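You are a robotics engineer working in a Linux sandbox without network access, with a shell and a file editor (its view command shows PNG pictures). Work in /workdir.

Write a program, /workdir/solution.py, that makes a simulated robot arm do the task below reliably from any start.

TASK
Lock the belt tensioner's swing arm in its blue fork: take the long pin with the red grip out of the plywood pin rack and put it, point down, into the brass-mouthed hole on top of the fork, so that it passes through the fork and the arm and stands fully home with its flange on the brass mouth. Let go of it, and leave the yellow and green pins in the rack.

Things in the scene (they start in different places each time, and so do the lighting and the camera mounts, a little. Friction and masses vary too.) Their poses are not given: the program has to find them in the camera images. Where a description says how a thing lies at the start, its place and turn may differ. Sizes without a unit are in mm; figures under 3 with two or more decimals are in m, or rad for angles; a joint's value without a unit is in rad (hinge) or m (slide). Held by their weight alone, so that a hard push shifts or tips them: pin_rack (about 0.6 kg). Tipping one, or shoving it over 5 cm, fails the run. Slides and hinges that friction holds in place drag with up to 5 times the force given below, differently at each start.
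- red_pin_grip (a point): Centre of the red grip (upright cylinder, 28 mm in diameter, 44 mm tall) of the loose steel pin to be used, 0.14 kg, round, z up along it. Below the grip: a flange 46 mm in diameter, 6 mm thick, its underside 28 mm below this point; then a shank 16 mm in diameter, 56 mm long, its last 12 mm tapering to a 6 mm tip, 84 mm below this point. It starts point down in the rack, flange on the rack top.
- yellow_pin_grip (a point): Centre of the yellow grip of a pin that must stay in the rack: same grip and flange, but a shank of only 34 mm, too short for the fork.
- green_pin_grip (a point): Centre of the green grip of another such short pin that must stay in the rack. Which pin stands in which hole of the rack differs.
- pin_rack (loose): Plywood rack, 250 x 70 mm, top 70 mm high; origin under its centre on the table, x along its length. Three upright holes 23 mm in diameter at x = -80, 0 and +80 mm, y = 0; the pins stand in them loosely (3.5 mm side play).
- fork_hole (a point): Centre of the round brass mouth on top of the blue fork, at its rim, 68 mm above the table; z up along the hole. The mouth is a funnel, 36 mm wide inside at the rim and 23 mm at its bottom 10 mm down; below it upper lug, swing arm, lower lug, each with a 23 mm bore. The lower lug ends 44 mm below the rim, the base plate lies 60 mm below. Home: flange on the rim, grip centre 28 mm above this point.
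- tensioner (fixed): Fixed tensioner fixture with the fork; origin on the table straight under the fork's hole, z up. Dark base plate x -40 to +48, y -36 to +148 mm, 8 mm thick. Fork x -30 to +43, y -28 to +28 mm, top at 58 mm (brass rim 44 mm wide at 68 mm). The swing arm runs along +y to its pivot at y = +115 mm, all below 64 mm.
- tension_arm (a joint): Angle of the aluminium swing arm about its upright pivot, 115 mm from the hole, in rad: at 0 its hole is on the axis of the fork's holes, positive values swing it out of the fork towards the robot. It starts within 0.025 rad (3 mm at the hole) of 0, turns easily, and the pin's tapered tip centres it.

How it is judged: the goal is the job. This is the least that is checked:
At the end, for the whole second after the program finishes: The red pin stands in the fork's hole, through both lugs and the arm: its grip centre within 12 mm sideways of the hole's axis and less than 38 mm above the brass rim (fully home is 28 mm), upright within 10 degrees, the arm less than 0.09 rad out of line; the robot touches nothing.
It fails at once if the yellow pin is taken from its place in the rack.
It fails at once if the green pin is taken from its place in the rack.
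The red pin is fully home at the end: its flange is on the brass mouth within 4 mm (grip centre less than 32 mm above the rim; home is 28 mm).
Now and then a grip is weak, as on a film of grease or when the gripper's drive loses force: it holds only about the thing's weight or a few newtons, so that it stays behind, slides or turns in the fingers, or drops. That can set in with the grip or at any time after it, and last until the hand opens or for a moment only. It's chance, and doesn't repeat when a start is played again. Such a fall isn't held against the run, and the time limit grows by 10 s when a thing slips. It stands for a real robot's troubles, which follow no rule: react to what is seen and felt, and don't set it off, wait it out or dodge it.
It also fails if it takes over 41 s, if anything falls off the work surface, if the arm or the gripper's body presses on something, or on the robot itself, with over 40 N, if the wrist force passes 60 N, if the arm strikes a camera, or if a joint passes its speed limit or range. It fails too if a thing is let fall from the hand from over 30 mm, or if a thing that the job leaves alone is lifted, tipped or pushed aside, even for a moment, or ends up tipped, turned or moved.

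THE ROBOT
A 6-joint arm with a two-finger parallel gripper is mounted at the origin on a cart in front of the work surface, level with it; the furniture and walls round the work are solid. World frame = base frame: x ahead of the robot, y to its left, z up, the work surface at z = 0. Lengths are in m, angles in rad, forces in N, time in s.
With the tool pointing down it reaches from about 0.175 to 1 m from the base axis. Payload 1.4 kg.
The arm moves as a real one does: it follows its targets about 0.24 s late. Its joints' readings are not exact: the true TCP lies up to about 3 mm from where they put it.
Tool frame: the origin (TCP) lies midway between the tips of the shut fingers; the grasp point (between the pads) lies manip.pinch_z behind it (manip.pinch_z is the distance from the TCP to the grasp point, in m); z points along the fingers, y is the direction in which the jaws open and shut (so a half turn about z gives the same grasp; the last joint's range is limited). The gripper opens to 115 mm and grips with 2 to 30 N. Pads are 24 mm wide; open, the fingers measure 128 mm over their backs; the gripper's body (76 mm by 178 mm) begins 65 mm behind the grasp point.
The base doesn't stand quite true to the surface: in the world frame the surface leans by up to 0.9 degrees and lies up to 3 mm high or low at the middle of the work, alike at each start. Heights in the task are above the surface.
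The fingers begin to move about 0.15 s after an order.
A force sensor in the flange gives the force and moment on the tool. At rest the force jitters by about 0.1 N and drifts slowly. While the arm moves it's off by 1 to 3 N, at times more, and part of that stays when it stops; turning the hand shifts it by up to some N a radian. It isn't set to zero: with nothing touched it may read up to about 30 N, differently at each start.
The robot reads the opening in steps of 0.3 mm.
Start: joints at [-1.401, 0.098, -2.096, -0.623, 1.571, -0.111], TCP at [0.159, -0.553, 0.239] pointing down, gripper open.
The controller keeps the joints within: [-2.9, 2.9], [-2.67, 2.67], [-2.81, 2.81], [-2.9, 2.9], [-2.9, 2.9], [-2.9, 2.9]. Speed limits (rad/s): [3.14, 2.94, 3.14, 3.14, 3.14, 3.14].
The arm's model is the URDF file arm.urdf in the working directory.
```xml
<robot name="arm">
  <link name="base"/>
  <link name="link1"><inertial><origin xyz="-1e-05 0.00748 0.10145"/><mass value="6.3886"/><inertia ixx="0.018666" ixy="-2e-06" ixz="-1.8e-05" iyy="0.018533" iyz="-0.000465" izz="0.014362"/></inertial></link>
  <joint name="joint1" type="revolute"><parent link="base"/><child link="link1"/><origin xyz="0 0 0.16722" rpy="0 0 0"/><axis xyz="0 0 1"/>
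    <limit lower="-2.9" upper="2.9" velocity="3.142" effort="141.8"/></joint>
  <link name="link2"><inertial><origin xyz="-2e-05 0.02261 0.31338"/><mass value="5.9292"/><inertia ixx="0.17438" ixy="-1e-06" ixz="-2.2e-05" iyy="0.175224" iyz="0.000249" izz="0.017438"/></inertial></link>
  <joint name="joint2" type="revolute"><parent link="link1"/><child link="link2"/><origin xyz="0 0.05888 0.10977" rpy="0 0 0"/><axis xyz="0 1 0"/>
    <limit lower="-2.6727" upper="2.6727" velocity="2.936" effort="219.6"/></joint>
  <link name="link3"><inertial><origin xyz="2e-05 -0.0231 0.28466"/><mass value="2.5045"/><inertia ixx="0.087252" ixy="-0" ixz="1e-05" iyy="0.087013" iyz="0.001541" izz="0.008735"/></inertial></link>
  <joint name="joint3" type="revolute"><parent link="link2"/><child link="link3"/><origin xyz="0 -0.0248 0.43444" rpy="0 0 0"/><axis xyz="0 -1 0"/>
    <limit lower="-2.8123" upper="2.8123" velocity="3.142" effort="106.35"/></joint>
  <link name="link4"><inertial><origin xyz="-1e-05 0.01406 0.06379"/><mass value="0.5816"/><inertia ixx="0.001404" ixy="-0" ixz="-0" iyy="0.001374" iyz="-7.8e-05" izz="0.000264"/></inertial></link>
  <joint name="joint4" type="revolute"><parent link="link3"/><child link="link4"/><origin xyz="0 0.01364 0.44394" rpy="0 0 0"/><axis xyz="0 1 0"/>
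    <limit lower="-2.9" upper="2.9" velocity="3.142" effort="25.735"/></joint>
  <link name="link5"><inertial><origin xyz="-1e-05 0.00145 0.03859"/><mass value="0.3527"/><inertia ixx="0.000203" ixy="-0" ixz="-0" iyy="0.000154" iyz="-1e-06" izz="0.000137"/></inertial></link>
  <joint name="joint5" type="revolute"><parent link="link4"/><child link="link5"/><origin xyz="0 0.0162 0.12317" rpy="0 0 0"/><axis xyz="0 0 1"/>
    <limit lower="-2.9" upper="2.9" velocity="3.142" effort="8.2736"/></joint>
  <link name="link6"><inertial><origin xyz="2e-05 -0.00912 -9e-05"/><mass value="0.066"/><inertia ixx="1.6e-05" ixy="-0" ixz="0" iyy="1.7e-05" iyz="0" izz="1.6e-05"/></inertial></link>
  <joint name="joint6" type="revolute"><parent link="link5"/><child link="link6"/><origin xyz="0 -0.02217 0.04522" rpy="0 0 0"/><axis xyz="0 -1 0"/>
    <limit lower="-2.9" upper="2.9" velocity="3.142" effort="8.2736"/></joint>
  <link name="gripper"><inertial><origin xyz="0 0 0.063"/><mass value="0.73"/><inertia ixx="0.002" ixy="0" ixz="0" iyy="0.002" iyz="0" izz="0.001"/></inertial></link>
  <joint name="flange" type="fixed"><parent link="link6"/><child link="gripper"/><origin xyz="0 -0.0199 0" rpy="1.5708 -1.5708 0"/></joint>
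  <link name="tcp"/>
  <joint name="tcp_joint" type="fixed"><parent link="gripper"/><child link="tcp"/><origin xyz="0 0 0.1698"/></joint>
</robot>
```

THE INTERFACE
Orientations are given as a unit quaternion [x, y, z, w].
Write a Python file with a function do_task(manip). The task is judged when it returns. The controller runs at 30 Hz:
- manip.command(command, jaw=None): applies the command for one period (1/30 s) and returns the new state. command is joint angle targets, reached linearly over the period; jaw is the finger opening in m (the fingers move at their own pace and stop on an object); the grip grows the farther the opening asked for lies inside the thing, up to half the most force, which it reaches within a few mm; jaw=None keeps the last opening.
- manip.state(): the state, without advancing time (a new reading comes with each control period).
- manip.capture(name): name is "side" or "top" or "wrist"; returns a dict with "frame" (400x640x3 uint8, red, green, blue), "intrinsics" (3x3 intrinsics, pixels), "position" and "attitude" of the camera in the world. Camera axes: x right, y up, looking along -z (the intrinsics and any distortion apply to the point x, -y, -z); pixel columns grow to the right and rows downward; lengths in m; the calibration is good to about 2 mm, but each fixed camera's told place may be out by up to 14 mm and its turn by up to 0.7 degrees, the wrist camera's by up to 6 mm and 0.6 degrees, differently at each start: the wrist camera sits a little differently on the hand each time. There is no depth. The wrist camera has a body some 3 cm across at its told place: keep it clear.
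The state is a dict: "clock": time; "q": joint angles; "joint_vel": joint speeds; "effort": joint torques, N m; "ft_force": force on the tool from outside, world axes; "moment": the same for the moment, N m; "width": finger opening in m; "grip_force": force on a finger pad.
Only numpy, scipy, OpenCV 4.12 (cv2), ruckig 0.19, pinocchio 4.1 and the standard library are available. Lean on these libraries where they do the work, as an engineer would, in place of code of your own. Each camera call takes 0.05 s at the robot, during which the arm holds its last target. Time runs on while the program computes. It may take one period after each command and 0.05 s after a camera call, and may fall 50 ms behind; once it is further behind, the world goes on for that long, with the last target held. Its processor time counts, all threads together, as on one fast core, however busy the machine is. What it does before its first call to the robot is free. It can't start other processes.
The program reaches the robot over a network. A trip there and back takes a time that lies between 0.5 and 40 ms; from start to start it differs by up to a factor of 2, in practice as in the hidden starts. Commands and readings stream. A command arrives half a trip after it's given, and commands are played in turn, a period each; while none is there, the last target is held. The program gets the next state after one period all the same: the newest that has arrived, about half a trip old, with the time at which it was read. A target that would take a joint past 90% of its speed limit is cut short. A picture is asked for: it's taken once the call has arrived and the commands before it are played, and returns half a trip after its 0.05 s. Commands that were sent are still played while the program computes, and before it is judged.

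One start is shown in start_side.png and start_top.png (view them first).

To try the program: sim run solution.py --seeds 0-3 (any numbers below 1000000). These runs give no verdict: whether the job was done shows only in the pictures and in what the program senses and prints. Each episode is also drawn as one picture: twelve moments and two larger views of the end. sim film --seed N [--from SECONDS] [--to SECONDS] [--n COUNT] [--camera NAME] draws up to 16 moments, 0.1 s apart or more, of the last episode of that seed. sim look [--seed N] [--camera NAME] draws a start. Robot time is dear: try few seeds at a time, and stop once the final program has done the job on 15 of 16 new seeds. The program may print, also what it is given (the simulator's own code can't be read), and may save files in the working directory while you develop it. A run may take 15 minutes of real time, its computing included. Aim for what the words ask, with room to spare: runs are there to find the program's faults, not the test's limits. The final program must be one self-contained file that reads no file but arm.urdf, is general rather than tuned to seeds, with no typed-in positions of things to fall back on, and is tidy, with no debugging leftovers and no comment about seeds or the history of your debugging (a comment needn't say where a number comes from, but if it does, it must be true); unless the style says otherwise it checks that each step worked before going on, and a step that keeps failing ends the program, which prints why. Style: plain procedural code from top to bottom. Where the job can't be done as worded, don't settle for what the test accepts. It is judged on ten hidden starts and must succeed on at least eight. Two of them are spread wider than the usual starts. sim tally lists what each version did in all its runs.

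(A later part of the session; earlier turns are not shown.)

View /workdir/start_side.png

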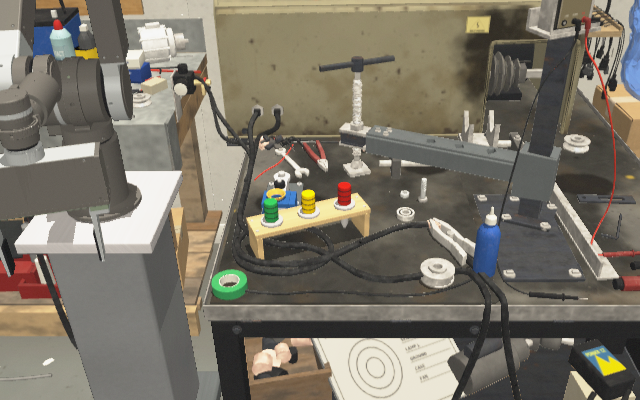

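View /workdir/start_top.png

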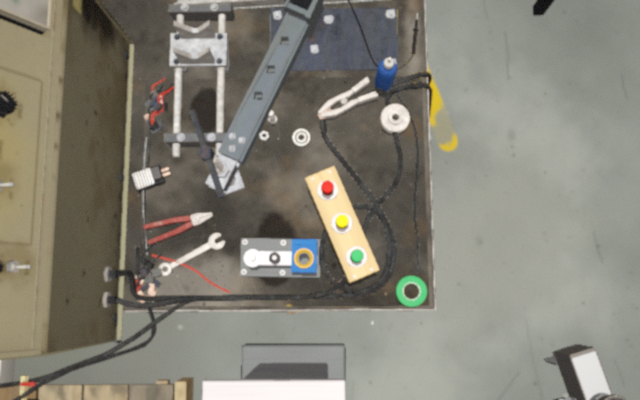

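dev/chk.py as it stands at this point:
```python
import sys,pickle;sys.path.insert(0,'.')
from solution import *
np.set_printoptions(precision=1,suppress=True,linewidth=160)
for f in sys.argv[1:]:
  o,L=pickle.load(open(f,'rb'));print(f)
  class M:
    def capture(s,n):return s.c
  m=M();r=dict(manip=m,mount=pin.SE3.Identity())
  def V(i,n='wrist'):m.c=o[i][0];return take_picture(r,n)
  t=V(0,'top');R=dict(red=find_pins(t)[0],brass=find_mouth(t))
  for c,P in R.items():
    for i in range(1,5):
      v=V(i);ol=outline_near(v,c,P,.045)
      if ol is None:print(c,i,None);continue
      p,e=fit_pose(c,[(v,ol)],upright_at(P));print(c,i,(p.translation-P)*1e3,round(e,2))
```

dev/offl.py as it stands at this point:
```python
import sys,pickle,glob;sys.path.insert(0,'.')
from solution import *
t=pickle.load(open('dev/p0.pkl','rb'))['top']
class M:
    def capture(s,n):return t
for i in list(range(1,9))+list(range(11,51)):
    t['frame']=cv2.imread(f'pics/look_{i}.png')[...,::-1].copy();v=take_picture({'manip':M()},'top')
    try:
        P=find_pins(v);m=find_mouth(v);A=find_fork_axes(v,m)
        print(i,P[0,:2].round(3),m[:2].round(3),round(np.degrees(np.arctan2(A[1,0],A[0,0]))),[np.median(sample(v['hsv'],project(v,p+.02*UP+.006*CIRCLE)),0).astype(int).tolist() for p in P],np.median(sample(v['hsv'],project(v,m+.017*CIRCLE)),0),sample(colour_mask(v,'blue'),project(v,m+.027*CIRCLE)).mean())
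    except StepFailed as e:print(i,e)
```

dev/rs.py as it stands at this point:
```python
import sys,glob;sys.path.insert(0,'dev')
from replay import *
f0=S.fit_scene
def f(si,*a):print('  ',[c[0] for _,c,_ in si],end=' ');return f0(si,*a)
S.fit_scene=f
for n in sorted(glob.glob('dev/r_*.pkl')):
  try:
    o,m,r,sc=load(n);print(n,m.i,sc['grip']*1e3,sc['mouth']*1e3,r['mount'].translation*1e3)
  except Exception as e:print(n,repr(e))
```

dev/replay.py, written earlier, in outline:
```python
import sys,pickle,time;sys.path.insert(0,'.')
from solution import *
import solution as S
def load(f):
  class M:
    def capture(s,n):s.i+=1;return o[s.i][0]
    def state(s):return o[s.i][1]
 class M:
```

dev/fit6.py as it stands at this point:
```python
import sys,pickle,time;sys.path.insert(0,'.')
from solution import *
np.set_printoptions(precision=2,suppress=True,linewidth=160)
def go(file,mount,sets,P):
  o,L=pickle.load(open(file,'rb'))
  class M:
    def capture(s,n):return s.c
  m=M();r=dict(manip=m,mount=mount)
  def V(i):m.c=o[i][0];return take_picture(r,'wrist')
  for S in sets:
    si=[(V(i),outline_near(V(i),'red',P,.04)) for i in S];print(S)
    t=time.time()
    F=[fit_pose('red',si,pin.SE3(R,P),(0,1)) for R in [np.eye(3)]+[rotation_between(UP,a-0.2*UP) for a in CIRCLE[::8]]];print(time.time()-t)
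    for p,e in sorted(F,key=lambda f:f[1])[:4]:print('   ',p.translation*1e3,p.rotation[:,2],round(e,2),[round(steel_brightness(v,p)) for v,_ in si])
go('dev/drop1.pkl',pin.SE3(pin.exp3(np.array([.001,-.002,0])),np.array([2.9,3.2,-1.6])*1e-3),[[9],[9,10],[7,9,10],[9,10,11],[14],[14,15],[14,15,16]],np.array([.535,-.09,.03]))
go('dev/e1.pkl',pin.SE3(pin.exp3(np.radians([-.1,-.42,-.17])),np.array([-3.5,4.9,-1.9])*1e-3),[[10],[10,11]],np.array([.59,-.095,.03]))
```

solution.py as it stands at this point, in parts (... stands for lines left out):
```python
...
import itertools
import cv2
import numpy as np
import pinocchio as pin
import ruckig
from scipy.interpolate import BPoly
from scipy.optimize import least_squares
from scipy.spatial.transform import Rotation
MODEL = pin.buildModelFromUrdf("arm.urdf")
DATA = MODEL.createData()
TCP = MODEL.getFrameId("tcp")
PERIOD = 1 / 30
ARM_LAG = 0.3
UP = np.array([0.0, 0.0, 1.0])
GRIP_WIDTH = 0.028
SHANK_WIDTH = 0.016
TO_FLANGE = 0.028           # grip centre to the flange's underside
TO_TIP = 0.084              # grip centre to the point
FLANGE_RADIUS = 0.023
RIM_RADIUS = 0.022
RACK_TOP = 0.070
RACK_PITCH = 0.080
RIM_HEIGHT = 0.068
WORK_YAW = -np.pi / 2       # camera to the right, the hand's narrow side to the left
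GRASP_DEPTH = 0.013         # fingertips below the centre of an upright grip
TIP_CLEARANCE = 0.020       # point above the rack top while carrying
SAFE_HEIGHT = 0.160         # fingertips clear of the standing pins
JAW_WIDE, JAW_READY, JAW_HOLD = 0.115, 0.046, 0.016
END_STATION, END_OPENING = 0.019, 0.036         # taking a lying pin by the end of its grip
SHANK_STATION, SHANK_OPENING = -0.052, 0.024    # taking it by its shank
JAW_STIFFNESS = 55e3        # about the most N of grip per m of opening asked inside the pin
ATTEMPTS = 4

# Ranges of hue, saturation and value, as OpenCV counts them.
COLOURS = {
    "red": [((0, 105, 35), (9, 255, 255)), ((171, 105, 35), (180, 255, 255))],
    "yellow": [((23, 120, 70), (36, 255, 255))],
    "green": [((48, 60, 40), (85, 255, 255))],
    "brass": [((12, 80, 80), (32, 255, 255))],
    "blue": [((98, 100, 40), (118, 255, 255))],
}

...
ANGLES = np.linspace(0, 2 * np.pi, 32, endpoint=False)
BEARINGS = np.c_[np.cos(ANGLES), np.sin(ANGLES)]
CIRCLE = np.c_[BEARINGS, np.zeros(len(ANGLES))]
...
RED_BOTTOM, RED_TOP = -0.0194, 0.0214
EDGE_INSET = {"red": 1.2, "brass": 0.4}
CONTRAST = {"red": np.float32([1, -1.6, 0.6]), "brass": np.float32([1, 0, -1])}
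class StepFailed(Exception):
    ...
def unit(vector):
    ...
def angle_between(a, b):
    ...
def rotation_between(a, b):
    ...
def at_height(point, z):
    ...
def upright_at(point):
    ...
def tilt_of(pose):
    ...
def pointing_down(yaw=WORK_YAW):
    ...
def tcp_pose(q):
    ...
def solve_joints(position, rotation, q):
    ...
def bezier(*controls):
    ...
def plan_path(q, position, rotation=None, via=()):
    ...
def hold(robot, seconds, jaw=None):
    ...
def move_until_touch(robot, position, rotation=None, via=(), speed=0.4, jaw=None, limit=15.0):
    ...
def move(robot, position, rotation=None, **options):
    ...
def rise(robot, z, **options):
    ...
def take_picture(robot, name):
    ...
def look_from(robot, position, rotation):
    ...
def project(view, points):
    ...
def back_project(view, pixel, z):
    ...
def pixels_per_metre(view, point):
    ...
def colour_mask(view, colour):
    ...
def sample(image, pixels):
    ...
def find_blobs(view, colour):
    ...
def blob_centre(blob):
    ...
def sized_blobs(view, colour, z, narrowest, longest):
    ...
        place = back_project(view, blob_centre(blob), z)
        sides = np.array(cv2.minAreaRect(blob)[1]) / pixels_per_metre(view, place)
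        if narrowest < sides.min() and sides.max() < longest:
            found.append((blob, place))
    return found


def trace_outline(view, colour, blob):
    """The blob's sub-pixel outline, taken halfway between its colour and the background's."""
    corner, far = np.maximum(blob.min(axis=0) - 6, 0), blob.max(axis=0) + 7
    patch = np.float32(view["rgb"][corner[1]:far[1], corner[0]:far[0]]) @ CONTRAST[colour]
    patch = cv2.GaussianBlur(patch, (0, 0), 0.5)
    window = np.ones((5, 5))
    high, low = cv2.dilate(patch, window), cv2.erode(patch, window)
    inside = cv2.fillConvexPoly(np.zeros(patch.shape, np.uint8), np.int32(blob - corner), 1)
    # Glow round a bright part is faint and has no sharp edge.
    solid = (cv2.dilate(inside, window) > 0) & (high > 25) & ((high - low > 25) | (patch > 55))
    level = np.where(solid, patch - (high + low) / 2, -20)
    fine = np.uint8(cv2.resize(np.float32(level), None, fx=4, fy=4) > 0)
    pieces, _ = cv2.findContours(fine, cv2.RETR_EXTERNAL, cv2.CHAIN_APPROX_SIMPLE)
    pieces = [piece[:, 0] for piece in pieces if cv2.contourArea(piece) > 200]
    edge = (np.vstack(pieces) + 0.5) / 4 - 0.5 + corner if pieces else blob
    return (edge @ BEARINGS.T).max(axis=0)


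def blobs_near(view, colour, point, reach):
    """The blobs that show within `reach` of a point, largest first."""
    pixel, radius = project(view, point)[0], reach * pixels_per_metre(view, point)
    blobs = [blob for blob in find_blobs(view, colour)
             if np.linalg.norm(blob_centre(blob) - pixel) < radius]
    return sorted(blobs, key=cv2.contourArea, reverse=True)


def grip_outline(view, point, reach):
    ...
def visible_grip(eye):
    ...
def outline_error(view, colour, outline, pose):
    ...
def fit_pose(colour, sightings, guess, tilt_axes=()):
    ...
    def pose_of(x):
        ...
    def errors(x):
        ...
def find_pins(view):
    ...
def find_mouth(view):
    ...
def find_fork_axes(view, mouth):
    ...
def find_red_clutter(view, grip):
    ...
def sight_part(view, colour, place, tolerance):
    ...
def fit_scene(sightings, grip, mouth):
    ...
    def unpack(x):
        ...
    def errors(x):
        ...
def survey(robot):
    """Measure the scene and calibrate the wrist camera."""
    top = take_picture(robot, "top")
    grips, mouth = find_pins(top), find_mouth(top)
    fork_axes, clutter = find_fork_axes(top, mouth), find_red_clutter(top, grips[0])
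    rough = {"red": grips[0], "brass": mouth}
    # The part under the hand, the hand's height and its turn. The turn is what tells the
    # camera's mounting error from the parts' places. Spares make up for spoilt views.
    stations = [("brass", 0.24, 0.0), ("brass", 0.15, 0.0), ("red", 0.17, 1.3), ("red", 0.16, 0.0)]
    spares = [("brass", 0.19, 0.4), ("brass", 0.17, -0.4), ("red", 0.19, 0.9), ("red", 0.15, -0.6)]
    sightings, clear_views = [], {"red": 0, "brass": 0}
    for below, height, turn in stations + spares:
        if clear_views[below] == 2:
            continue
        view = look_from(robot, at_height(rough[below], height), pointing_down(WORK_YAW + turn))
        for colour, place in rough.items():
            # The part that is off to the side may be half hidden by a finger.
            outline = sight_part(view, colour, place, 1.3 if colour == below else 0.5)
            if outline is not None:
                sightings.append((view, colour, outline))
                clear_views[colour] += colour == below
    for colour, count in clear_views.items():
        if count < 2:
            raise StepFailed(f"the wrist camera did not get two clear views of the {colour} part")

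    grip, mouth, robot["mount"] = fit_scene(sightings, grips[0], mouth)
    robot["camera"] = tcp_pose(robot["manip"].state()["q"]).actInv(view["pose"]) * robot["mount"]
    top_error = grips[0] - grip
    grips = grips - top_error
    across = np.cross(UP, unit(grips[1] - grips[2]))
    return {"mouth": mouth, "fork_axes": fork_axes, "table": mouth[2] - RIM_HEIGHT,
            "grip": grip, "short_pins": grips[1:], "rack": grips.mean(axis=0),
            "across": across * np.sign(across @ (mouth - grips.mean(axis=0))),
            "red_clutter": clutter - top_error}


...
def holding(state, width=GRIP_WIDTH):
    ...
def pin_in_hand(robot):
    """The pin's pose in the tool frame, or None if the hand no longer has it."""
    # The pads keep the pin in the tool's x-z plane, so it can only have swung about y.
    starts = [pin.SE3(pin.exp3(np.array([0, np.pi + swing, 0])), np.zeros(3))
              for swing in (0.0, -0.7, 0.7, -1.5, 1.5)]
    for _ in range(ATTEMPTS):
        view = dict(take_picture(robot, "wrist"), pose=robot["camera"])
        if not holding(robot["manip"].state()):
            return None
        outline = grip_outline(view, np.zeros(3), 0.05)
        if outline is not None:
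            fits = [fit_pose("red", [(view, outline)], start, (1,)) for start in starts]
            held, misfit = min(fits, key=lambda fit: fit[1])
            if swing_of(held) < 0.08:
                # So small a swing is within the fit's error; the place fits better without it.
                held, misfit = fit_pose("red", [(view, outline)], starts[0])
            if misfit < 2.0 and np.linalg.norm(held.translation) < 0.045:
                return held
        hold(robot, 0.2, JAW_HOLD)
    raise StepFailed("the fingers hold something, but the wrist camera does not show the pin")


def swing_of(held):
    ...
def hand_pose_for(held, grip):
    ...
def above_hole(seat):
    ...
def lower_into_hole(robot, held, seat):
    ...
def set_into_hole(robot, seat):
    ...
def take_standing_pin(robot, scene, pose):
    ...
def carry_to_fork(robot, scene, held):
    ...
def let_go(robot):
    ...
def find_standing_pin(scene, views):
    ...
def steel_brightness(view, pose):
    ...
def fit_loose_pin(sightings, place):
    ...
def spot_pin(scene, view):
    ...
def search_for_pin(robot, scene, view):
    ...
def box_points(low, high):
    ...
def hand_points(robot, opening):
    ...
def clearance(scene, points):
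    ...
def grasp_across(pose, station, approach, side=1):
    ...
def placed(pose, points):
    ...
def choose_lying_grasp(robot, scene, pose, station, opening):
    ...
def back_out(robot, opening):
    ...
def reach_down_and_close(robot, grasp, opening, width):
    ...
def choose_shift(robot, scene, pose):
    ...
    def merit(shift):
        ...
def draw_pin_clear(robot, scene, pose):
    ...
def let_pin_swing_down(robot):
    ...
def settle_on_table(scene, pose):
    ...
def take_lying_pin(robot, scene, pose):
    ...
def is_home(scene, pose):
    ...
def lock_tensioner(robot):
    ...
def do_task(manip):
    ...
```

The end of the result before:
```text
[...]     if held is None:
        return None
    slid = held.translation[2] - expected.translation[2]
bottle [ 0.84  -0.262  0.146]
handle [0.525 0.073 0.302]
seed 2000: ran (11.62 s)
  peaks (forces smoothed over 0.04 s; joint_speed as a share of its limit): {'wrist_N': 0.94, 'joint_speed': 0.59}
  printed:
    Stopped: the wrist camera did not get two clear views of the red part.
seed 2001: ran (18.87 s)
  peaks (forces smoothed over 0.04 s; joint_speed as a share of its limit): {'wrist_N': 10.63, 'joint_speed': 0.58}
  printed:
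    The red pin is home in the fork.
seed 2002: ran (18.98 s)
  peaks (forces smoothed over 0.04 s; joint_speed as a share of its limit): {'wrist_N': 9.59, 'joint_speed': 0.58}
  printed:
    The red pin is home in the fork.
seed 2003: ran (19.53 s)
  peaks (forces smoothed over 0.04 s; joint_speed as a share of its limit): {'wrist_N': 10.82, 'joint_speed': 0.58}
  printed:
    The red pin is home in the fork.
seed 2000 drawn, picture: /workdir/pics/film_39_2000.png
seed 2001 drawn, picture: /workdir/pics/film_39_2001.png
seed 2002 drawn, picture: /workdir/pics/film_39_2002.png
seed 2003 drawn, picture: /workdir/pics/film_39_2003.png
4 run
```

```bash
cd /workdir; cat solution.py dev/wrap.py > probe.py; sim run probe.py --seeds 2000; f=$(ls -t dev/r_*.pkl | head -1); cp $f dev/k2000.pkl; cat > dev/chk.py <<'E'
import sys,pickle;sys.path.insert(0,'.')
from solution import *
np.set_printoptions(precision=1,suppress=True,linewidth=160)
o,L=pickle.load(open(sys.argv[1],'rb'))
class M:
    def capture(s,n):return s.c
m=M();r=dict(manip=m,mount=pin.SE3.Identity())
def V(i,n='wrist'):m.c=o[i][0];return take_picture(r,n)
P=find_pins(V(0,'top'))[0];ims=[]
for i in range(3,min(7,len(o))):
  v=V(i);ol=grip_outline(v,P,.055);p,e=fit_pose('red',[(v,ol)],upright_at(P));print(i,(p.translation-P)*1e3,round(e,2))
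  u=project(v,P)[0].astype(int)-50;im=cv2.resize(v['rgb'][u[1]:u[1]+100,u[0]:u[0]+100,::-1],None,fx=4,fy=4,interpolation=0)
  k=cv2.resize(np.uint8(colour_mask(v,'red'))[u[1]:u[1]+100,u[0]:u[0]+100]*255,None,fx=4,fy=4,interpolation=0);k=np.dstack([k]*3)
  for b,h in zip(BEARINGS,ol):
    c=b*(h-b@u);t=np.array([-b[1],b[0]])*200;cv2.line(k,*[tuple(int(x) for x in (c+s*t+.5)*4) for s in(1,-1)],(0,255,0),1)
  ims.append(np.vstack([im,k]))
cv2.imwrite('m.png',np.hstack(ims))
E
python dev/chk.py $f
```

View /workdir/m.png

```text
seed 2000: ran (11.62 s)
  peaks (forces smoothed over 0.04 s; joint_speed as a share of its limit): {'wrist_N': 0.94, 'joint_speed': 0.59}
  printed:
    Stopped: the wrist camera did not get two clear views of the red part.
    dev/r_33209.pkl
seed 2000 drawn, picture: /workdir/pics/film_40_2000.png
1 run
3 [-5.1 -7.9 -5.4] 2.08
4 [-0.6 -9.1  5.7] 1.32
5 [-1.4 -8.1  1.9] 1.49
6 [-0.3 -7.1  2.2] 1.81
```

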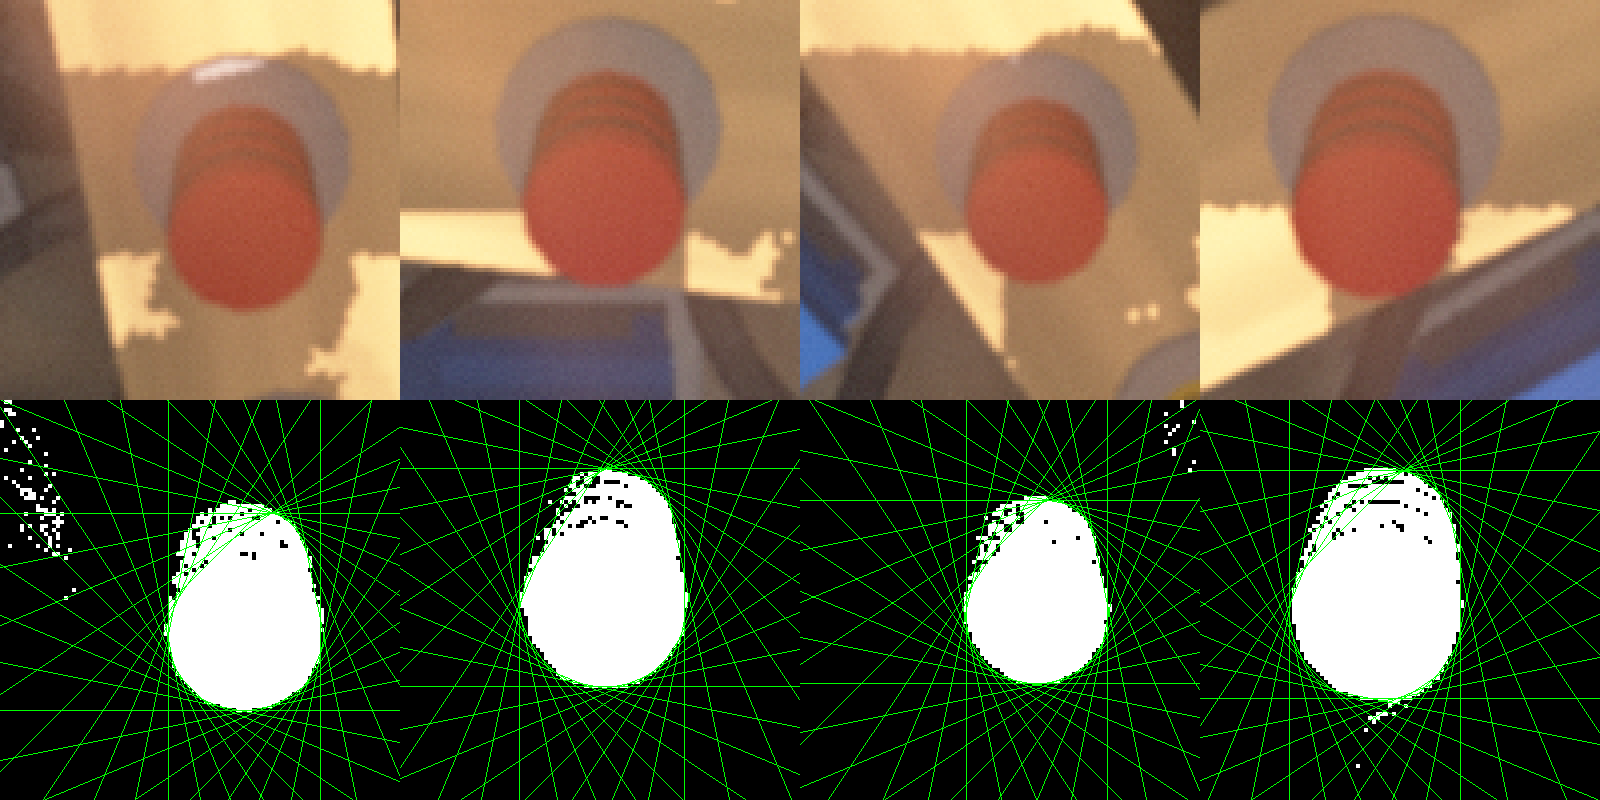

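```bash
cd /workdir; cat > dev/ev.py <<'E'
import sys,pickle,glob;sys.path.insert(0,'.')
from solution import *
import solution as S
np.set_printoptions(precision=2,suppress=True,linewidth=190)
rng=np.random.default_rng(0)
def glare(f,g):
    if not g:return f
    L=(f/255.)**2.2;L=L+g*np.array([1,.62,.3]);return np.uint8(np.clip(255*np.clip(L,0,1)**(1/2.2)+rng.normal(0,2,f.shape),0,255))
D=[]
for n in sorted(glob.glob('dev/r_*.pkl'))+['dev/drop1.pkl']:
    o,L=pickle.load(open(n,'rb'))
    class M:
        def capture(s,n):return s.c
    m=M();r=dict(manip=m,mount=pin.SE3.Identity())
    def V(c,n='wrist',m=m,r=r):m.c=c;return take_picture(r,n)
    P=find_pins(V(o[0][0],'top'))[0];cam=tcp_pose(o[4][1]['q']).actInv(V(o[4][0])['pose'])
    for i,(c,s) in enumerate(o):
        if i in(3,4):D.append((n,i,c,V,P,None))
        elif s['grip_force']>0 and (i<7 or n=='dev/drop1.pkl'):D.append((n,i,c,V,None,cam))
def run(show=False):
  for g in (0,.08,.16):
    e=[];t=[];eh=[];xs=[]
    for n,i,c,V,P,cam in D:
        v=V(dict(c,frame=glare(c['frame'],g if '33209' not in n else 0)))
        if cam is None:
            ol=S.grip_outline(v,P,.055)
            if ol is None:e.append(9);continue
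            p,m=fit_pose('red',[(v,ol)],upright_at(P));e.append(m)
            if '33209' in n and g==0:print(i,round(m,2),(p.translation-P)*1e3,end=' ')
        else:
            v['pose']=cam;ol=S.grip_outline(v,np.zeros(3),.05)
            if ol is None:eh.append(9);continue
            p,m=fit_pose('red',[(v,ol)],pin.SE3(pin.exp3(np.array([0,np.pi,0])),np.zeros(3)),(1,));eh.append(m);t.append(np.degrees(swing_of(p)))
    q=[50,90,100];print(g,'survey',np.percentile(e,q),'hand',np.percentile(eh,q),'swing',np.percentile(t,q))
if __name__=='__main__':
  run()
  src=open('solution.py').read();src=src[src.index('def trace_outline'):src.index('def blobs_near')]
  for bl,k,mix,hue in [(.5,.11,[1,-1.6,.6],9),(.8,.11,[1,-1.6,.6],9),(.8,.11,[1,-1.3,.3],9),(.8,.11,[1,-1.3,.3],11),(.8,.11,[1,-1.6,.6],11)]:
    S.CONTRAST['red']=np.float32(mix);S.COLOURS['red'][0]=((0,105,35),(hue,255,255))
    exec(src.replace('0), 0.5)',f'0), {bl})').replace('(high - low > 25) | (patch > 55)',f'(high - low > max(12,{k}*patch.max())) | (patch > 55)'),S.__dict__);print(bl,k,mix,hue);run()
E
python dev/ev.py
```

```text
3 2.08 [-5.14 -7.91 -5.44] 4 1.32 [-0.61 -9.08  5.65] 0 survey [0.29 0.46 2.08] hand [0.36 0.44 2.9 ] swing [ 1.38  2.29 19.97]
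0.08 survey [0.34 1.31 2.42] hand [0.43 0.67 2.75] swing [ 1.34  2.67 25.86]
0.16 survey [0.41 2.39 2.88] hand [0.45 0.76 2.84] swing [ 2.02  3.62 19.72]
0.5 0.11 [1, -1.6, 0.6] 9
3 0.22 [ 2.33 -8.41  8.72] 4 0.23 [ -0.18 -11.     9.48] 0 survey [0.28 0.41 0.57] hand [0.36 0.44 2.9 ] swing [ 1.38  2.29 19.97]
0.08 survey [0.35 0.5  0.98] hand [0.45 0.63 2.9 ] swing [ 1.44  2.66 19.89]
0.16 survey [0.41 0.89 2.41] hand [0.42 0.71 2.85] swing [ 2.1   4.58 20.68]
0.8 0.11 [1, -1.6, 0.6] 9
3 0.23 [ 2.14 -8.39  8.29] 4 0.28 [ -0.22 -10.81   9.06] 0 survey [0.27 0.4  0.58] hand [0.37 0.44 2.9 ] swing [ 1.14  1.87 20.92]
0.08 survey [0.31 0.44 2.31] hand [0.4  0.54 2.88] swing [ 1.67  2.47 22.3 ]
0.16 survey [0.38 0.9  2.55] hand [0.42 0.6  2.82] swing [ 2.1   3.43 22.29]
0.8 0.11 [1, -1.3, 0.3] 9
3 0.23 [ 1.95 -8.36  7.92] 4 0.27 [ -0.2  -10.65   8.67] 0 survey [0.26 0.41 0.56] hand [0.37 0.45 2.91] swing [ 0.93  1.78 22.14]
0.08 survey [0.28 0.4  0.55] hand [0.37 0.53 2.86] swing [ 1.66  2.54 20.78]
0.16 survey [0.32 0.59 2.61] hand [0.38 0.52 2.71] swing [ 1.94  3.2  26.04]
0.8 0.11 [1, -1.3, 0.3] 11
3 0.23 [ 1.95 -8.36  7.92] 4 0.27 [ -0.2  -10.65   8.67] 0 survey [0.26 0.41 0.56] hand [0.37 0.45 2.91] swing [ 0.93  1.78 22.14]
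0.08 survey [0.29 0.4  1.14] hand [0.38 0.54 2.89] swing [ 1.58  2.64 22.28]
0.16 survey [0.31 0.54 2.29] hand [0.39 0.61 2.85] swing [ 1.93  3.   22.36]
0.8 0.11 [1, -1.6, 0.6] 11
3 0.23 [ 2.14 -8.39  8.29] 4 0.28 [ -0.22 -10.81   9.06] 0 survey [0.27 0.4  0.58] hand [0.37 0.44 2.9 ] swing [ 1.14  1.87 20.92]
0.08 survey [0.31 0.46 2.32] hand [0.41 0.58 2.88] swing [ 1.52  2.63 22.23]
0.16 survey [0.37 0.58 2.34] hand [0.44 0.56 2.88] swing [ 2.22  3.36 22.11]
```

```bash
cd /workdir; python - <<'E'
s=open('solution.py').read()
s=s.replace("(0, 0), 0.5)","(0, 0), 0.8)").replace("[1, -1.6, 0.6]","[1, -1.3, 0.3]").replace("(9, 255, 255)","(10, 255, 255)")
s=s.replace('''    # Glow round a bright part is faint and has no sharp edge.
    solid = (cv2.dilate(inside, window) > 0) & (high > 25) & ((high - low > 25) | (patch > 55))
''','''    # Glow round a bright part is faint beside the part itself and has no sharp edge.
    sharp = high - low > max(12, 0.11 * patch.max())
    solid = (cv2.dilate(inside, window) > 0) & (high > 25) & (sharp | (patch > 55))
''')
s=s.replace("1.3 if colour == below else 0.5","1.5 if colour == below else 0.5")
s=s.replace('''            held, misfit = min(fits, key=lambda fit: fit[1])
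            if swing_of(held) < 0.08:
                # So small a swing is within the fit's error; the place fits better without it.
                held, misfit = fit_pose("red", [(view, outline)], starts[0])
''','''            held, misfit = min(fits, key=lambda fit: fit[1])
            # Believe a swing only if it is beyond the fit's error and fits clearly better.
            straight, straight_misfit = fit_pose("red", [(view, outline)], starts[0])
            if swing_of(held) < 0.08 or misfit > 0.7 * straight_misfit:
                held, misfit = straight, straight_misfit
''')
open('solution.py','w').write(s)
E
python dev/offl.py | grep -c '\[\['; python dev/rs.py | cut -c1-170; cat > dev/ev2.py <<'E'
import sys,glob;sys.path.insert(0,'dev')
from replay import *
for n in sorted(glob.glob('dev/r_*.pkl'))+['dev/drop1.pkl']:
  o,m,r,sc=load(n);out=[]
  for i in range(5,len(o)):
    if o[i][1]['grip_force']>0 and holding(o[i][1]):
      m.i=i-1
      try:h=pin_in_hand(r);out.append((i,m.i-i,*np.round(h.translation[[0,2]]*1e3).astype(int).tolist(),round(np.degrees(swing_of(h)))))
      except Exception as e:out.append((i,repr(e)))
    elif i>5:
      def V(k):m.i=k-1;return take_picture(r,'wrist')
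      if i==len(o)-1:
        p=find_standing_pin(sc,[V(i-1),V(i)]);out.append(None if p is None else np.round((p.translation-sc['mouth'])*1e3,1).tolist())
  print(n,out)
E
python dev/ev2.py; python dev/replay.py | head -40
```

```text
48
   ['r', 'b', 'r', 'b', 'r', 'r', 'b'] dev/r_31524.pkl 4 [ 504.986 -196.827   99.022] [430.784 -85.568  68.626] [-4.285 -1.521 -3.651]
   ['b', 'b', 'r', 'r'] dev/r_32238.pkl 4 [ 526.924 -258.896   99.916] [494.089 -77.376  68.315] [-1.651  0.863 -3.95 ]
   ['r', 'b', 'r', 'b', 'r', 'b', 'r', 'b'] dev/r_32727.pkl 4 [ 535.387 -258.618   99.554] [ 564.974 -152.593   68.602] [-1.116  5.404 -2.351]
   ['r', 'b', 'r', 'b', 'r', 'b', 'r', 'b'] dev/r_33083.pkl 4 [ 523.838 -204.698   98.909] [ 440.02  -109.669   68.694] [ 1.548  4.047 -1.785]
   ['r', 'b', 'b', 'r', 'r', 'b'] dev/r_33186.pkl 4 [ 570.491 -205.125   98.355] [489.467 -67.951  67.579] [-2.366  1.728  0.671]
   ['r', 'b', 'b', 'r', 'b', 'r', 'b'] dev/r_33209.pkl 4 [ 565.161 -250.584   99.259] [ 578.8   -148.174   68.132] [ 0.644  1.494 -2.157]
   ['b', 'b', 'r', 'r'] dev/r_33442.pkl 4 [ 686.871 -206.925   96.519] [ 417.963 -103.454   67.661] [-2.302 -2.951  2.395]
   ['r', 'b', 'r', 'b', 'r', 'r', 'b'] dev/r_33684.pkl 4 [ 492.563 -183.065   98.678] [440.235 -89.247  68.368] [-6.231 -0.152 -2.061]
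   ['r', 'b', 'r', 'b', 'r', 'b', 'r', 'b'] dev/r_33844.pkl 4 [ 538.888 -172.      98.915] [476.881 -76.6    68.679] [-2.059  6.444 -0.971]
   ['r', 'b', 'r', 'b', 'r', 'b', 'r'] dev/r_34076.pkl 4 [ 635.49  -165.086   97.833] [472.147 -80.962  68.002] [-0.284  3.802  1.285]
   ['b', 'b', 'r', 'b', 'r', 'b'] dev/r_34157.pkl 4 [ 427.713 -211.119   98.485] [515.754 -61.451  67.733] [-3.321  3.168  0.549]
   ['r', 'b', 'b', 'r', 'b', 'r', 'b'] dev/r_34704.pkl 4 [ 538.741 -210.39    98.438] [ 550.446 -103.294   68.099] [-1.33   5.399  0.66 ]
   ['b', 'b', 'r', 'r', 'b'] dev/r_34834.pkl 4 [ 456.867 -257.973   98.522] [ 437.391 -144.584   68.417] [-5.316  0.354 -1.671]
   ['b', 'b', 'r', 'r'] dev/r_35225.pkl 4 [ 636.115 -269.676   97.74 ] [420.766 -89.009  67.665] [ 1.29  -0.327  1.008]
   ['r', 'b', 'b', 'r', 'b', 'r', 'b'] dev/r_35343.pkl 4 [ 565.007 -245.205   98.771] [ 466.663 -119.159   68.422] [ 3.029  3.034 -1.299]
   ['r', 'b', 'r', 'b', 'r', 'b', 'r', 'b'] dev/r_35351.pkl 4 [ 439.64  -193.528   98.223] [512.648 -97.605  67.665] [2.019 0.689 0.27 ]
   ['r', 'b', 'b', 'r', 'b', 'r', 'b'] dev/r_36007.pkl 4 [ 500.388 -219.193   98.359] [ 571.303 -110.988   67.636] [ 2.274 -3.018 -1.071]
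   ['r', 'b', 'r', 'b', 'r', 'b', 'r', 'b'] dev/r_36364.pkl 4 [ 513.474 -210.211   98.77 ] [437.989 -96.811  68.761] [-3.442  4.444 -1.584]
   ['r', 'b', 'b', 'r', 'b', 'r'] dev/r_36672.pkl 4 [ 634.352 -222.535   97.026] [ 501.782 -108.279   67.357] [-0.616 -1.972  2.35 ]
   ['r', 'b', 'r', 'b', 'r', 'b', 'r'] dev/r_36706.pkl 4 [ 559.449 -153.106   97.223] [418.836 -78.934  67.322] [ 1.011 -2.24   1.977]
dev/r_31524.pkl [(5, 0, 1, -14, 0), (6, 0, 1, -14, 0), [0.6, 0.1, 29.2]]
dev/r_32238.pkl [(5, 0, 0, -12, 0), (15, 0, -20, -6, 101), (16, 0, -20, -6, 101), (17, 0, -20, -6, 101), (18, 0, -20, -6, 100), (19, 0, -20, 2, 80), None]
dev/r_32727.pkl [(5, 0, 1, -14, 0), (14, 0, 11, 8, 24), (15, 0, 11, 8, 24), (16, 0, 11, 7, 24), (17, 0, 11, 7, 24), (18, 0, 11, 7, 24), (19, 0, 11, 8, 23), (20, 0, 11, 8, 24), (21, 0, 5, 13, 12), (22, 0, 5, 13, 14), [0.7, -0.1, 29.8]]
dev/r_33083.pkl [(8, 0, -1, -11, 0), (9, 0, -1, -11, 0), [0.6, -0.1, 28.8]]
dev/r_33186.pkl [(5, 0, 0, -13, 0), (10, 0, 16, -8, 115), (11, 0, 16, -8, 115), (12, 0, 17, -9, 115), (13, 0, 17, -9, 115), (14, 0, 22, -7, 87), (15, 0, 3, 11, 6), (16, 0, 3, 11, 6), (17, 0, 3, 11, 7), [0.1, 2.0, 26.5]]
dev/r_33209.pkl [[-13.8, -102.5, 31.4]]
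dev/r_33442.pkl [(5, 0, 2, -16, 0), (11, 0, -1, -11, 0), (12, 0, -1, -11, 0), [0.7, 0.0, 30.1]]
dev/r_33684.pkl [(5, 0, 0, -14, 0), (11, 0, -2, -10, 0), (12, 0, -2, -10, 0), [0.7, -1.1, 29.2]]
dev/r_33844.pkl [(5, 0, 0, -14, 0), (6, 0, 0, -14, 0), [0.6, 0.1, 29.0]]
dev/r_34076.pkl [(5, 0, 0, -12, 0), (9, 0, 0, -12, 0), (10, 0, 0, -12, 0), [0.7, -0.1, 27.8]]
dev/r_34157.pkl [(9, 0, 0, -11, 0), (10, 0, -1, -10, 0), [0.6, -0.0, 29.1]]
dev/r_34704.pkl [(5, 0, 0, -14, 0), (6, 0, 0, -14, 0), [0.7, 0.5, 27.7]]
dev/r_34834.pkl [(5, 0, 1, -15, 0), None]
dev/r_35225.pkl [(5, 0, 1, -14, 0), (6, 0, 1, -14, 0), [0.9, 0.0, 29.5]]
dev/r_35343.pkl [(5, 0, 0, -13, 0), (11, 0, 21, -6, 87), (12, 0, 21, -6, 87), (13, 0, 21, -6, 87), (14, 0, 21, -6, 87), (15, 0, 21, -6, 87), (16, 0, 20, 0, 49), (17, 0, 6, 10, 5), (18, 0, 7, 10, 5), [1.0, 1.2, 29.8]]
dev/r_35351.pkl [(5, 0, 1, -14, 0), (6, 0, 0, -14, 0), [0.7, 0.0, 28.6]]
dev/r_36007.pkl [(5, 0, 1, -10, 0), (6, 0, 1, -10, 0), [1.1, 0.2, 28.0]]
dev/r_36364.pkl [(5, 0, 0, -14, 0), (6, 0, 0, -14, 0), [1.0, 0.8, 29.0]]
dev/r_36672.pkl [(5, 0, 0, -13, 0), (6, 0, 0, -13, 0), [0.7, -0.2, 28.1]]
dev/r_36706.pkl [(5, 0, 1, 5, 0), (6, 0, 1, 5, 0), (12, 0, 0, -14, 0), (13, 0, 0, -14, 0), [0.6, 0.1, 28.7]]
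dev/drop1.pkl [(5, 0, 0, -13, 0), None]
34834 337
8 blobs 1 [ 0.482 -0.205  0.04 ]
9 blobs 1 [ 0.482 -0.207  0.04 ]
    8 9 [ 0.477 -0.204  0.031] [ 0.972  0.057 -0.23 ] 1.41 False False
10 blobs 2 [ 0.483 -0.203  0.04 ]
    8 10 [ 0.479 -0.203  0.019] [ 0.988  0.026 -0.152] 1.15 False True
    9 10 [ 0.479 -0.202  0.021] [ 0.981  0.061 -0.182] 1.5 False False
11 blobs 1 [ 0.482 -0.204  0.04 ]
    9 11 [ 0.477 -0.2    0.019] [ 0.965  0.095 -0.245] 2.35 False True
    10 11 [ 0.477 -0.202  0.028] [ 0.948  0.071 -0.311] 2.33 False False
32238 327
8 blobs 2 [ 0.552 -0.201  0.04 ]
9 blobs 2 [ 0.554 -0.203  0.04 ]
    8 9 [ 0.558 -0.199  0.022] [-0.369 -0.914 -0.168] 1.19 False True
10 blobs 2 [ 0.557 -0.203  0.04 ]
    8 10 [ 0.558 -0.198  0.023] [-0.36  -0.909 -0.212] 1.67 False True
    9 10 [ 0.559 -0.197  0.02 ] [-0.357 -0.882 -0.307] 1.63 False True
12 blobs 1 [ 0.567 -0.162  0.04 ]
    9 12 [ 0.572 -0.163 -0.098] [-0.401 -0.881  0.25 ] 10.3 False False
    10 12 [ 0.565 -0.157 -0.09 ] [-0.417 -0.88   0.228] 7.97 False False
13 blobs 3 [ 0.565 -0.164  0.04 ]
    10 13 [ 0.568 -0.162 -0.048] [-0.44  -0.89   0.121] 10.92 False False
    12 13 [ 0.569 -0.16   0.025] [-0.44  -0.898 -0.021] 0.7 True True
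14 blobs 2 [ 0.568 -0.165  0.04 ]
    12 14 [ 0.569 -0.16   0.025] [-0.429 -0.903 -0.031] 0.72 True True
    13 14 [ 0.569 -0.161  0.027] [-0.429 -0.903 -0.003] 0.36 True True
33186 318
7 blobs 2 [ 0.672 -0.06   0.04 ]
8 blobs 2 [ 0.673 -0.059  0.04 ]
    7 8 [ 0.685 -0.055  0.022] [-0.707  0.704  0.072] 0.51 True True
9 blobs 2 [ 0.675 -0.059  0.04 ]
    7 9 [ 0.688 -0.055  0.019] [-0.594  0.79  -0.153] 1.15 True True
    8 9 [ 0.689 -0.055  0.017] [-0.587  0.791 -0.169] 1.12 True True
[(117, 0), (129, 0), (154, 0), (123, 0), (174, 0), (172, 0), (112, 0), (151, 0), (179, 0), (146, 0), (150, 0), (182, 0), (166, 0), (126, 0), (172, 0), (70, 0), (109, 0), (159, 0), (132, 0), (134, 0), (116, 0), (86, 0), (113, 0), (181, 0), (166, 0), (172, 0), (153, 0), (135, 0), (107, 0), (145, 0), (136, 0), (205, 0), (165, 0), (130, 0), (165, 0), (211, 0), (169, 0), (185, 0), (69, 0), (94, 0)]
```

```bash
cd /workdir; sim run solution.py --seeds 2000 | grep -v printed; sim run solution.py --seeds 3000-3005 | grep -v printed
```

```text
seed 2000: ran (19.0 s)
  peaks (forces smoothed over 0.04 s; joint_speed as a share of its limit): {'wrist_N': 8.37, 'joint_speed': 0.59}
    The red pin is home in the fork.
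seed 2000 drawn, picture: /workdir/pics/film_41_2000.png
1 run
seed 3000: ran (19.07 s)
  peaks (forces smoothed over 0.04 s; joint_speed as a share of its limit): {'wrist_N': 12.96, 'joint_speed': 0.58}
    The red pin is home in the fork.
seed 3001: ran (18.92 s)
  peaks (forces smoothed over 0.04 s; joint_speed as a share of its limit): {'wrist_N': 10.45, 'joint_speed': 0.59}
    The red pin is home in the fork.
seed 3002: ran (18.92 s)
  peaks (forces smoothed over 0.04 s; joint_speed as a share of its limit): {'wrist_N': 9.58, 'joint_speed': 0.58}
    The red pin is home in the fork.
seed 3003: ran (19.06 s)
  peaks (forces smoothed over 0.04 s; joint_speed as a share of its limit): {'wrist_N': 10.28, 'joint_speed': 0.59}
    The red pin is home in the fork.
seed 3004: ran (18.85 s)
  peaks (forces smoothed over 0.04 s; joint_speed as a share of its limit): {'wrist_N': 8.63, 'joint_speed': 0.59}
    The red pin is home in the fork.
seed 3005: ran (18.91 s)
  peaks (forces smoothed over 0.04 s; joint_speed as a share of its limit): {'wrist_N': 8.5, 'joint_speed': 0.59}
    The red pin is home in the fork.
seed 3000 drawn, picture: /workdir/pics/film_47_3000.png
seed 3001 drawn, picture: /workdir/pics/film_47_3001.png
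seed 3002 drawn, picture: /workdir/pics/film_47_3002.png
seed 3003 drawn, picture: /workdir/pics/film_47_3003.png
seed 3004 drawn, picture: /workdir/pics/film_47_3004.png
seed 3005 drawn, picture: /workdir/pics/film_47_3005.png
6 run
```

```bash
cd /workdir; sim run solution.py --seeds 3006-3010 | grep -v printed; sim run solution.py --seeds 3011-3015 | grep -v printed; python - <<'E'
import cv2,glob,numpy as np
im=[cv2.putText(cv2.resize(cv2.imread(glob.glob(f'pics/film_*_{s}.png')[0])[675:,:600],(480,360)),str(s),(200,30),0,1,(0,255,255),2) for s in range(3000,3016)]
cv2.imwrite('m.png',np.vstack([np.hstack(im[i:i+4]) for i in range(0,16,4)]))
E
sim tally
```

View /workdir/m.png

```text
seed 3006: ran (19.5 s)
  peaks (forces smoothed over 0.04 s; joint_speed as a share of its limit): {'wrist_N': 8.91, 'joint_speed': 0.58}
    The red pin is home in the fork.
seed 3007: ran (19.55 s)
  peaks (forces smoothed over 0.04 s; joint_speed as a share of its limit): {'wrist_N': 10.73, 'joint_speed': 0.58}
    The red pin is home in the fork.
seed 3008: ran (19.2 s)
  peaks (forces smoothed over 0.04 s; joint_speed as a share of its limit): {'wrist_N': 8.51, 'joint_speed': 0.59}
    The red pin is home in the fork.
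seed 3009: ran (18.82 s)
  peaks (forces smoothed over 0.04 s; joint_speed as a share of its limit): {'wrist_N': 11.05, 'joint_speed': 0.58}
    The red pin is home in the fork.
seed 3010: ran (19.51 s)
  peaks (forces smoothed over 0.04 s; joint_speed as a share of its limit): {'wrist_N': 15.56, 'joint_speed': 0.58}
    The red pin is home in the fork.
seed 3006 drawn, picture: /workdir/pics/film_52_3006.png
seed 3007 drawn, picture: /workdir/pics/film_52_3007.png
seed 3008 drawn, picture: /workdir/pics/film_52_3008.png
seed 3009 drawn, picture: /workdir/pics/film_52_3009.png
seed 3010 drawn, picture: /workdir/pics/film_52_3010.png
5 run
seed 3011: ran (19.39 s)
  peaks (forces smoothed over 0.04 s; joint_speed as a share of its limit): {'wrist_N': 7.69, 'joint_speed': 0.59}
    The red pin is home in the fork.
seed 3012: ran (19.04 s)
  peaks (forces smoothed over 0.04 s; joint_speed as a share of its limit): {'wrist_N': 9.09, 'joint_speed': 0.58}
    The red pin is home in the fork.
seed 3013: ran (19.23 s)
  peaks (forces smoothed over 0.04 s; joint_speed as a share of its limit): {'wrist_N': 10.64, 'joint_speed': 0.58}
    The red pin is home in the fork.
seed 3014: ran (19.03 s)
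  peaks (forces smoothed over 0.04 s; joint_speed as a share of its limit): {'wrist_N': 9.34, 'joint_speed': 0.58}
    The red pin is home in the fork.
seed 3015: ran (19.27 s)
  peaks (forces smoothed over 0.04 s; joint_speed as a share of its limit): {'wrist_N': 10.13, 'joint_speed': 0.59}
    The red pin is home in the fork.
seed 3011 drawn, picture: /workdir/pics/film_57_3011.png
seed 3012 drawn, picture: /workdir/pics/film_57_3012.png
seed 3013 drawn, picture: /workdir/pics/film_57_3013.png
seed 3014 drawn, picture: /workdir/pics/film_57_3014.png
seed 3015 drawn, picture: /workdir/pics/film_57_3015.png
5 run
versions 1-16: 24 runs
version 17, probe.py: 1 runs, on seeds 107; peak wrist force 48 N, highest fall 50 mm, largest shift of a thing to be left alone 11 mm
version 18, probe.py: 1 runs, on seeds 105; peak wrist force 11 N, highest fall 52 mm, largest shift of a thing to be left alone 10 mm
version 19, probe.py: 1 runs, on seeds 107; peak wrist force 9 N, highest fall 0 mm, largest shift of a thing to be left alone 0 mm
version 20, probe.py: 1 runs, on seeds 108; peak wrist force 10 N, highest fall 53 mm, largest shift of a thing to be left alone 0 mm
version 21, probe.py: 1 runs, on seeds 109; peak wrist force 9 N, highest fall 41 mm, largest shift of a thing to be left alone 0 mm
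version 22, probe.py: 2 runs, on seeds 105,110; peak wrist force 9 N, highest fall 52 mm, largest shift of a thing to be left alone 5 mm
version 23, probe.py: 1 runs, on seeds 107; peak wrist force 14 N, highest fall 68 mm, largest shift of a thing to be left alone 11 mm
version 24, probe.py: 2 runs, on seeds 105,110; peak wrist force 6 N, highest fall 60 mm, largest shift of a thing to be left alone 8 mm
version 25, probe.py: 1 runs, on seeds 107; peak wrist force 4 N, highest fall 52 mm, largest shift of a thing to be left alone 10 mm
version 26, solution.py: 4 runs, on seeds 2000-2003; peak wrist force 11 N, highest fall 0 mm, largest shift of a thing to be left alone 0 mm
version 27, probe.py: 1 runs, on seeds 2000; peak wrist force 1 N, highest fall 0 mm, largest shift of a thing to be left alone 0 mm
version 28, solution.py as it stands: 17 runs, on seeds 2000,3000-3015; peak wrist force 16 N, highest fall 0 mm, largest shift of a thing to be left alone 0 mm
```

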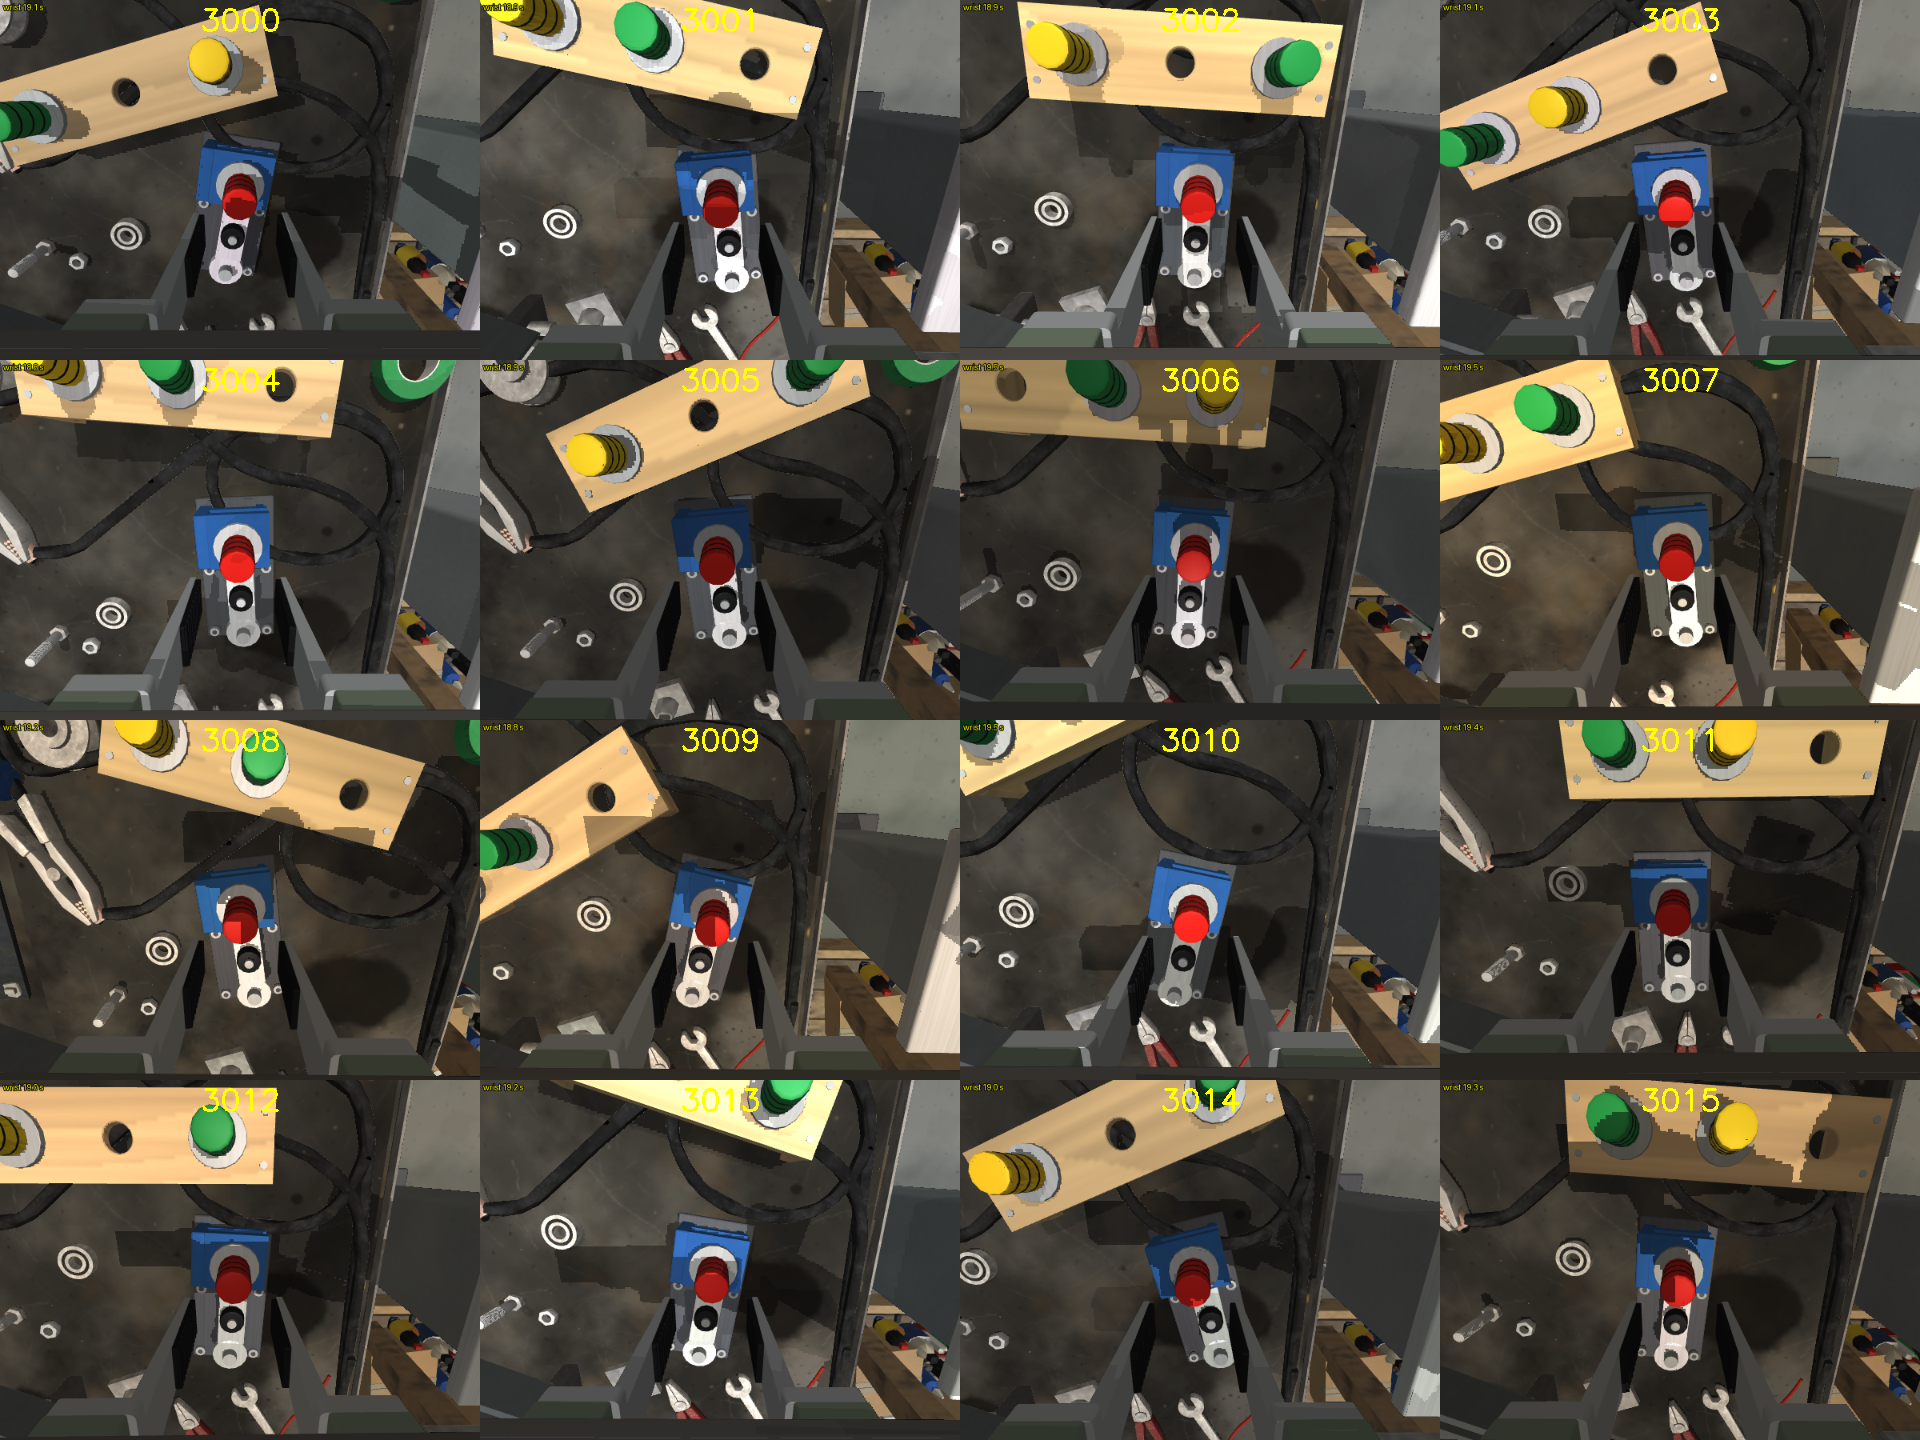

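```bash
cd /workdir; rm -rf dev probe.py m.png __pycache__; ls; grep -n -i -E "seed|debug|pickle|print\(" solution.py; sim tally | tail -1
```

```text
arm.urdf
pics
solution.py
start_side.png
start_top.png
514:        print("The grip is weak: setting the pin back to take it anew.")
808:        print(f"The pin is not home: its grip is at {np.round(pose.translation, 3)}.")
816:        print("The red pin is home in the fork.")
818:        print(f"Stopped: {reason}.")
version 28, solution.py as it stands: 17 runs, on seeds 2000,3000-3015; peak wrist force 16 N, highest fall 0 mm, largest shift of a thing to be left alone 0 mm
```

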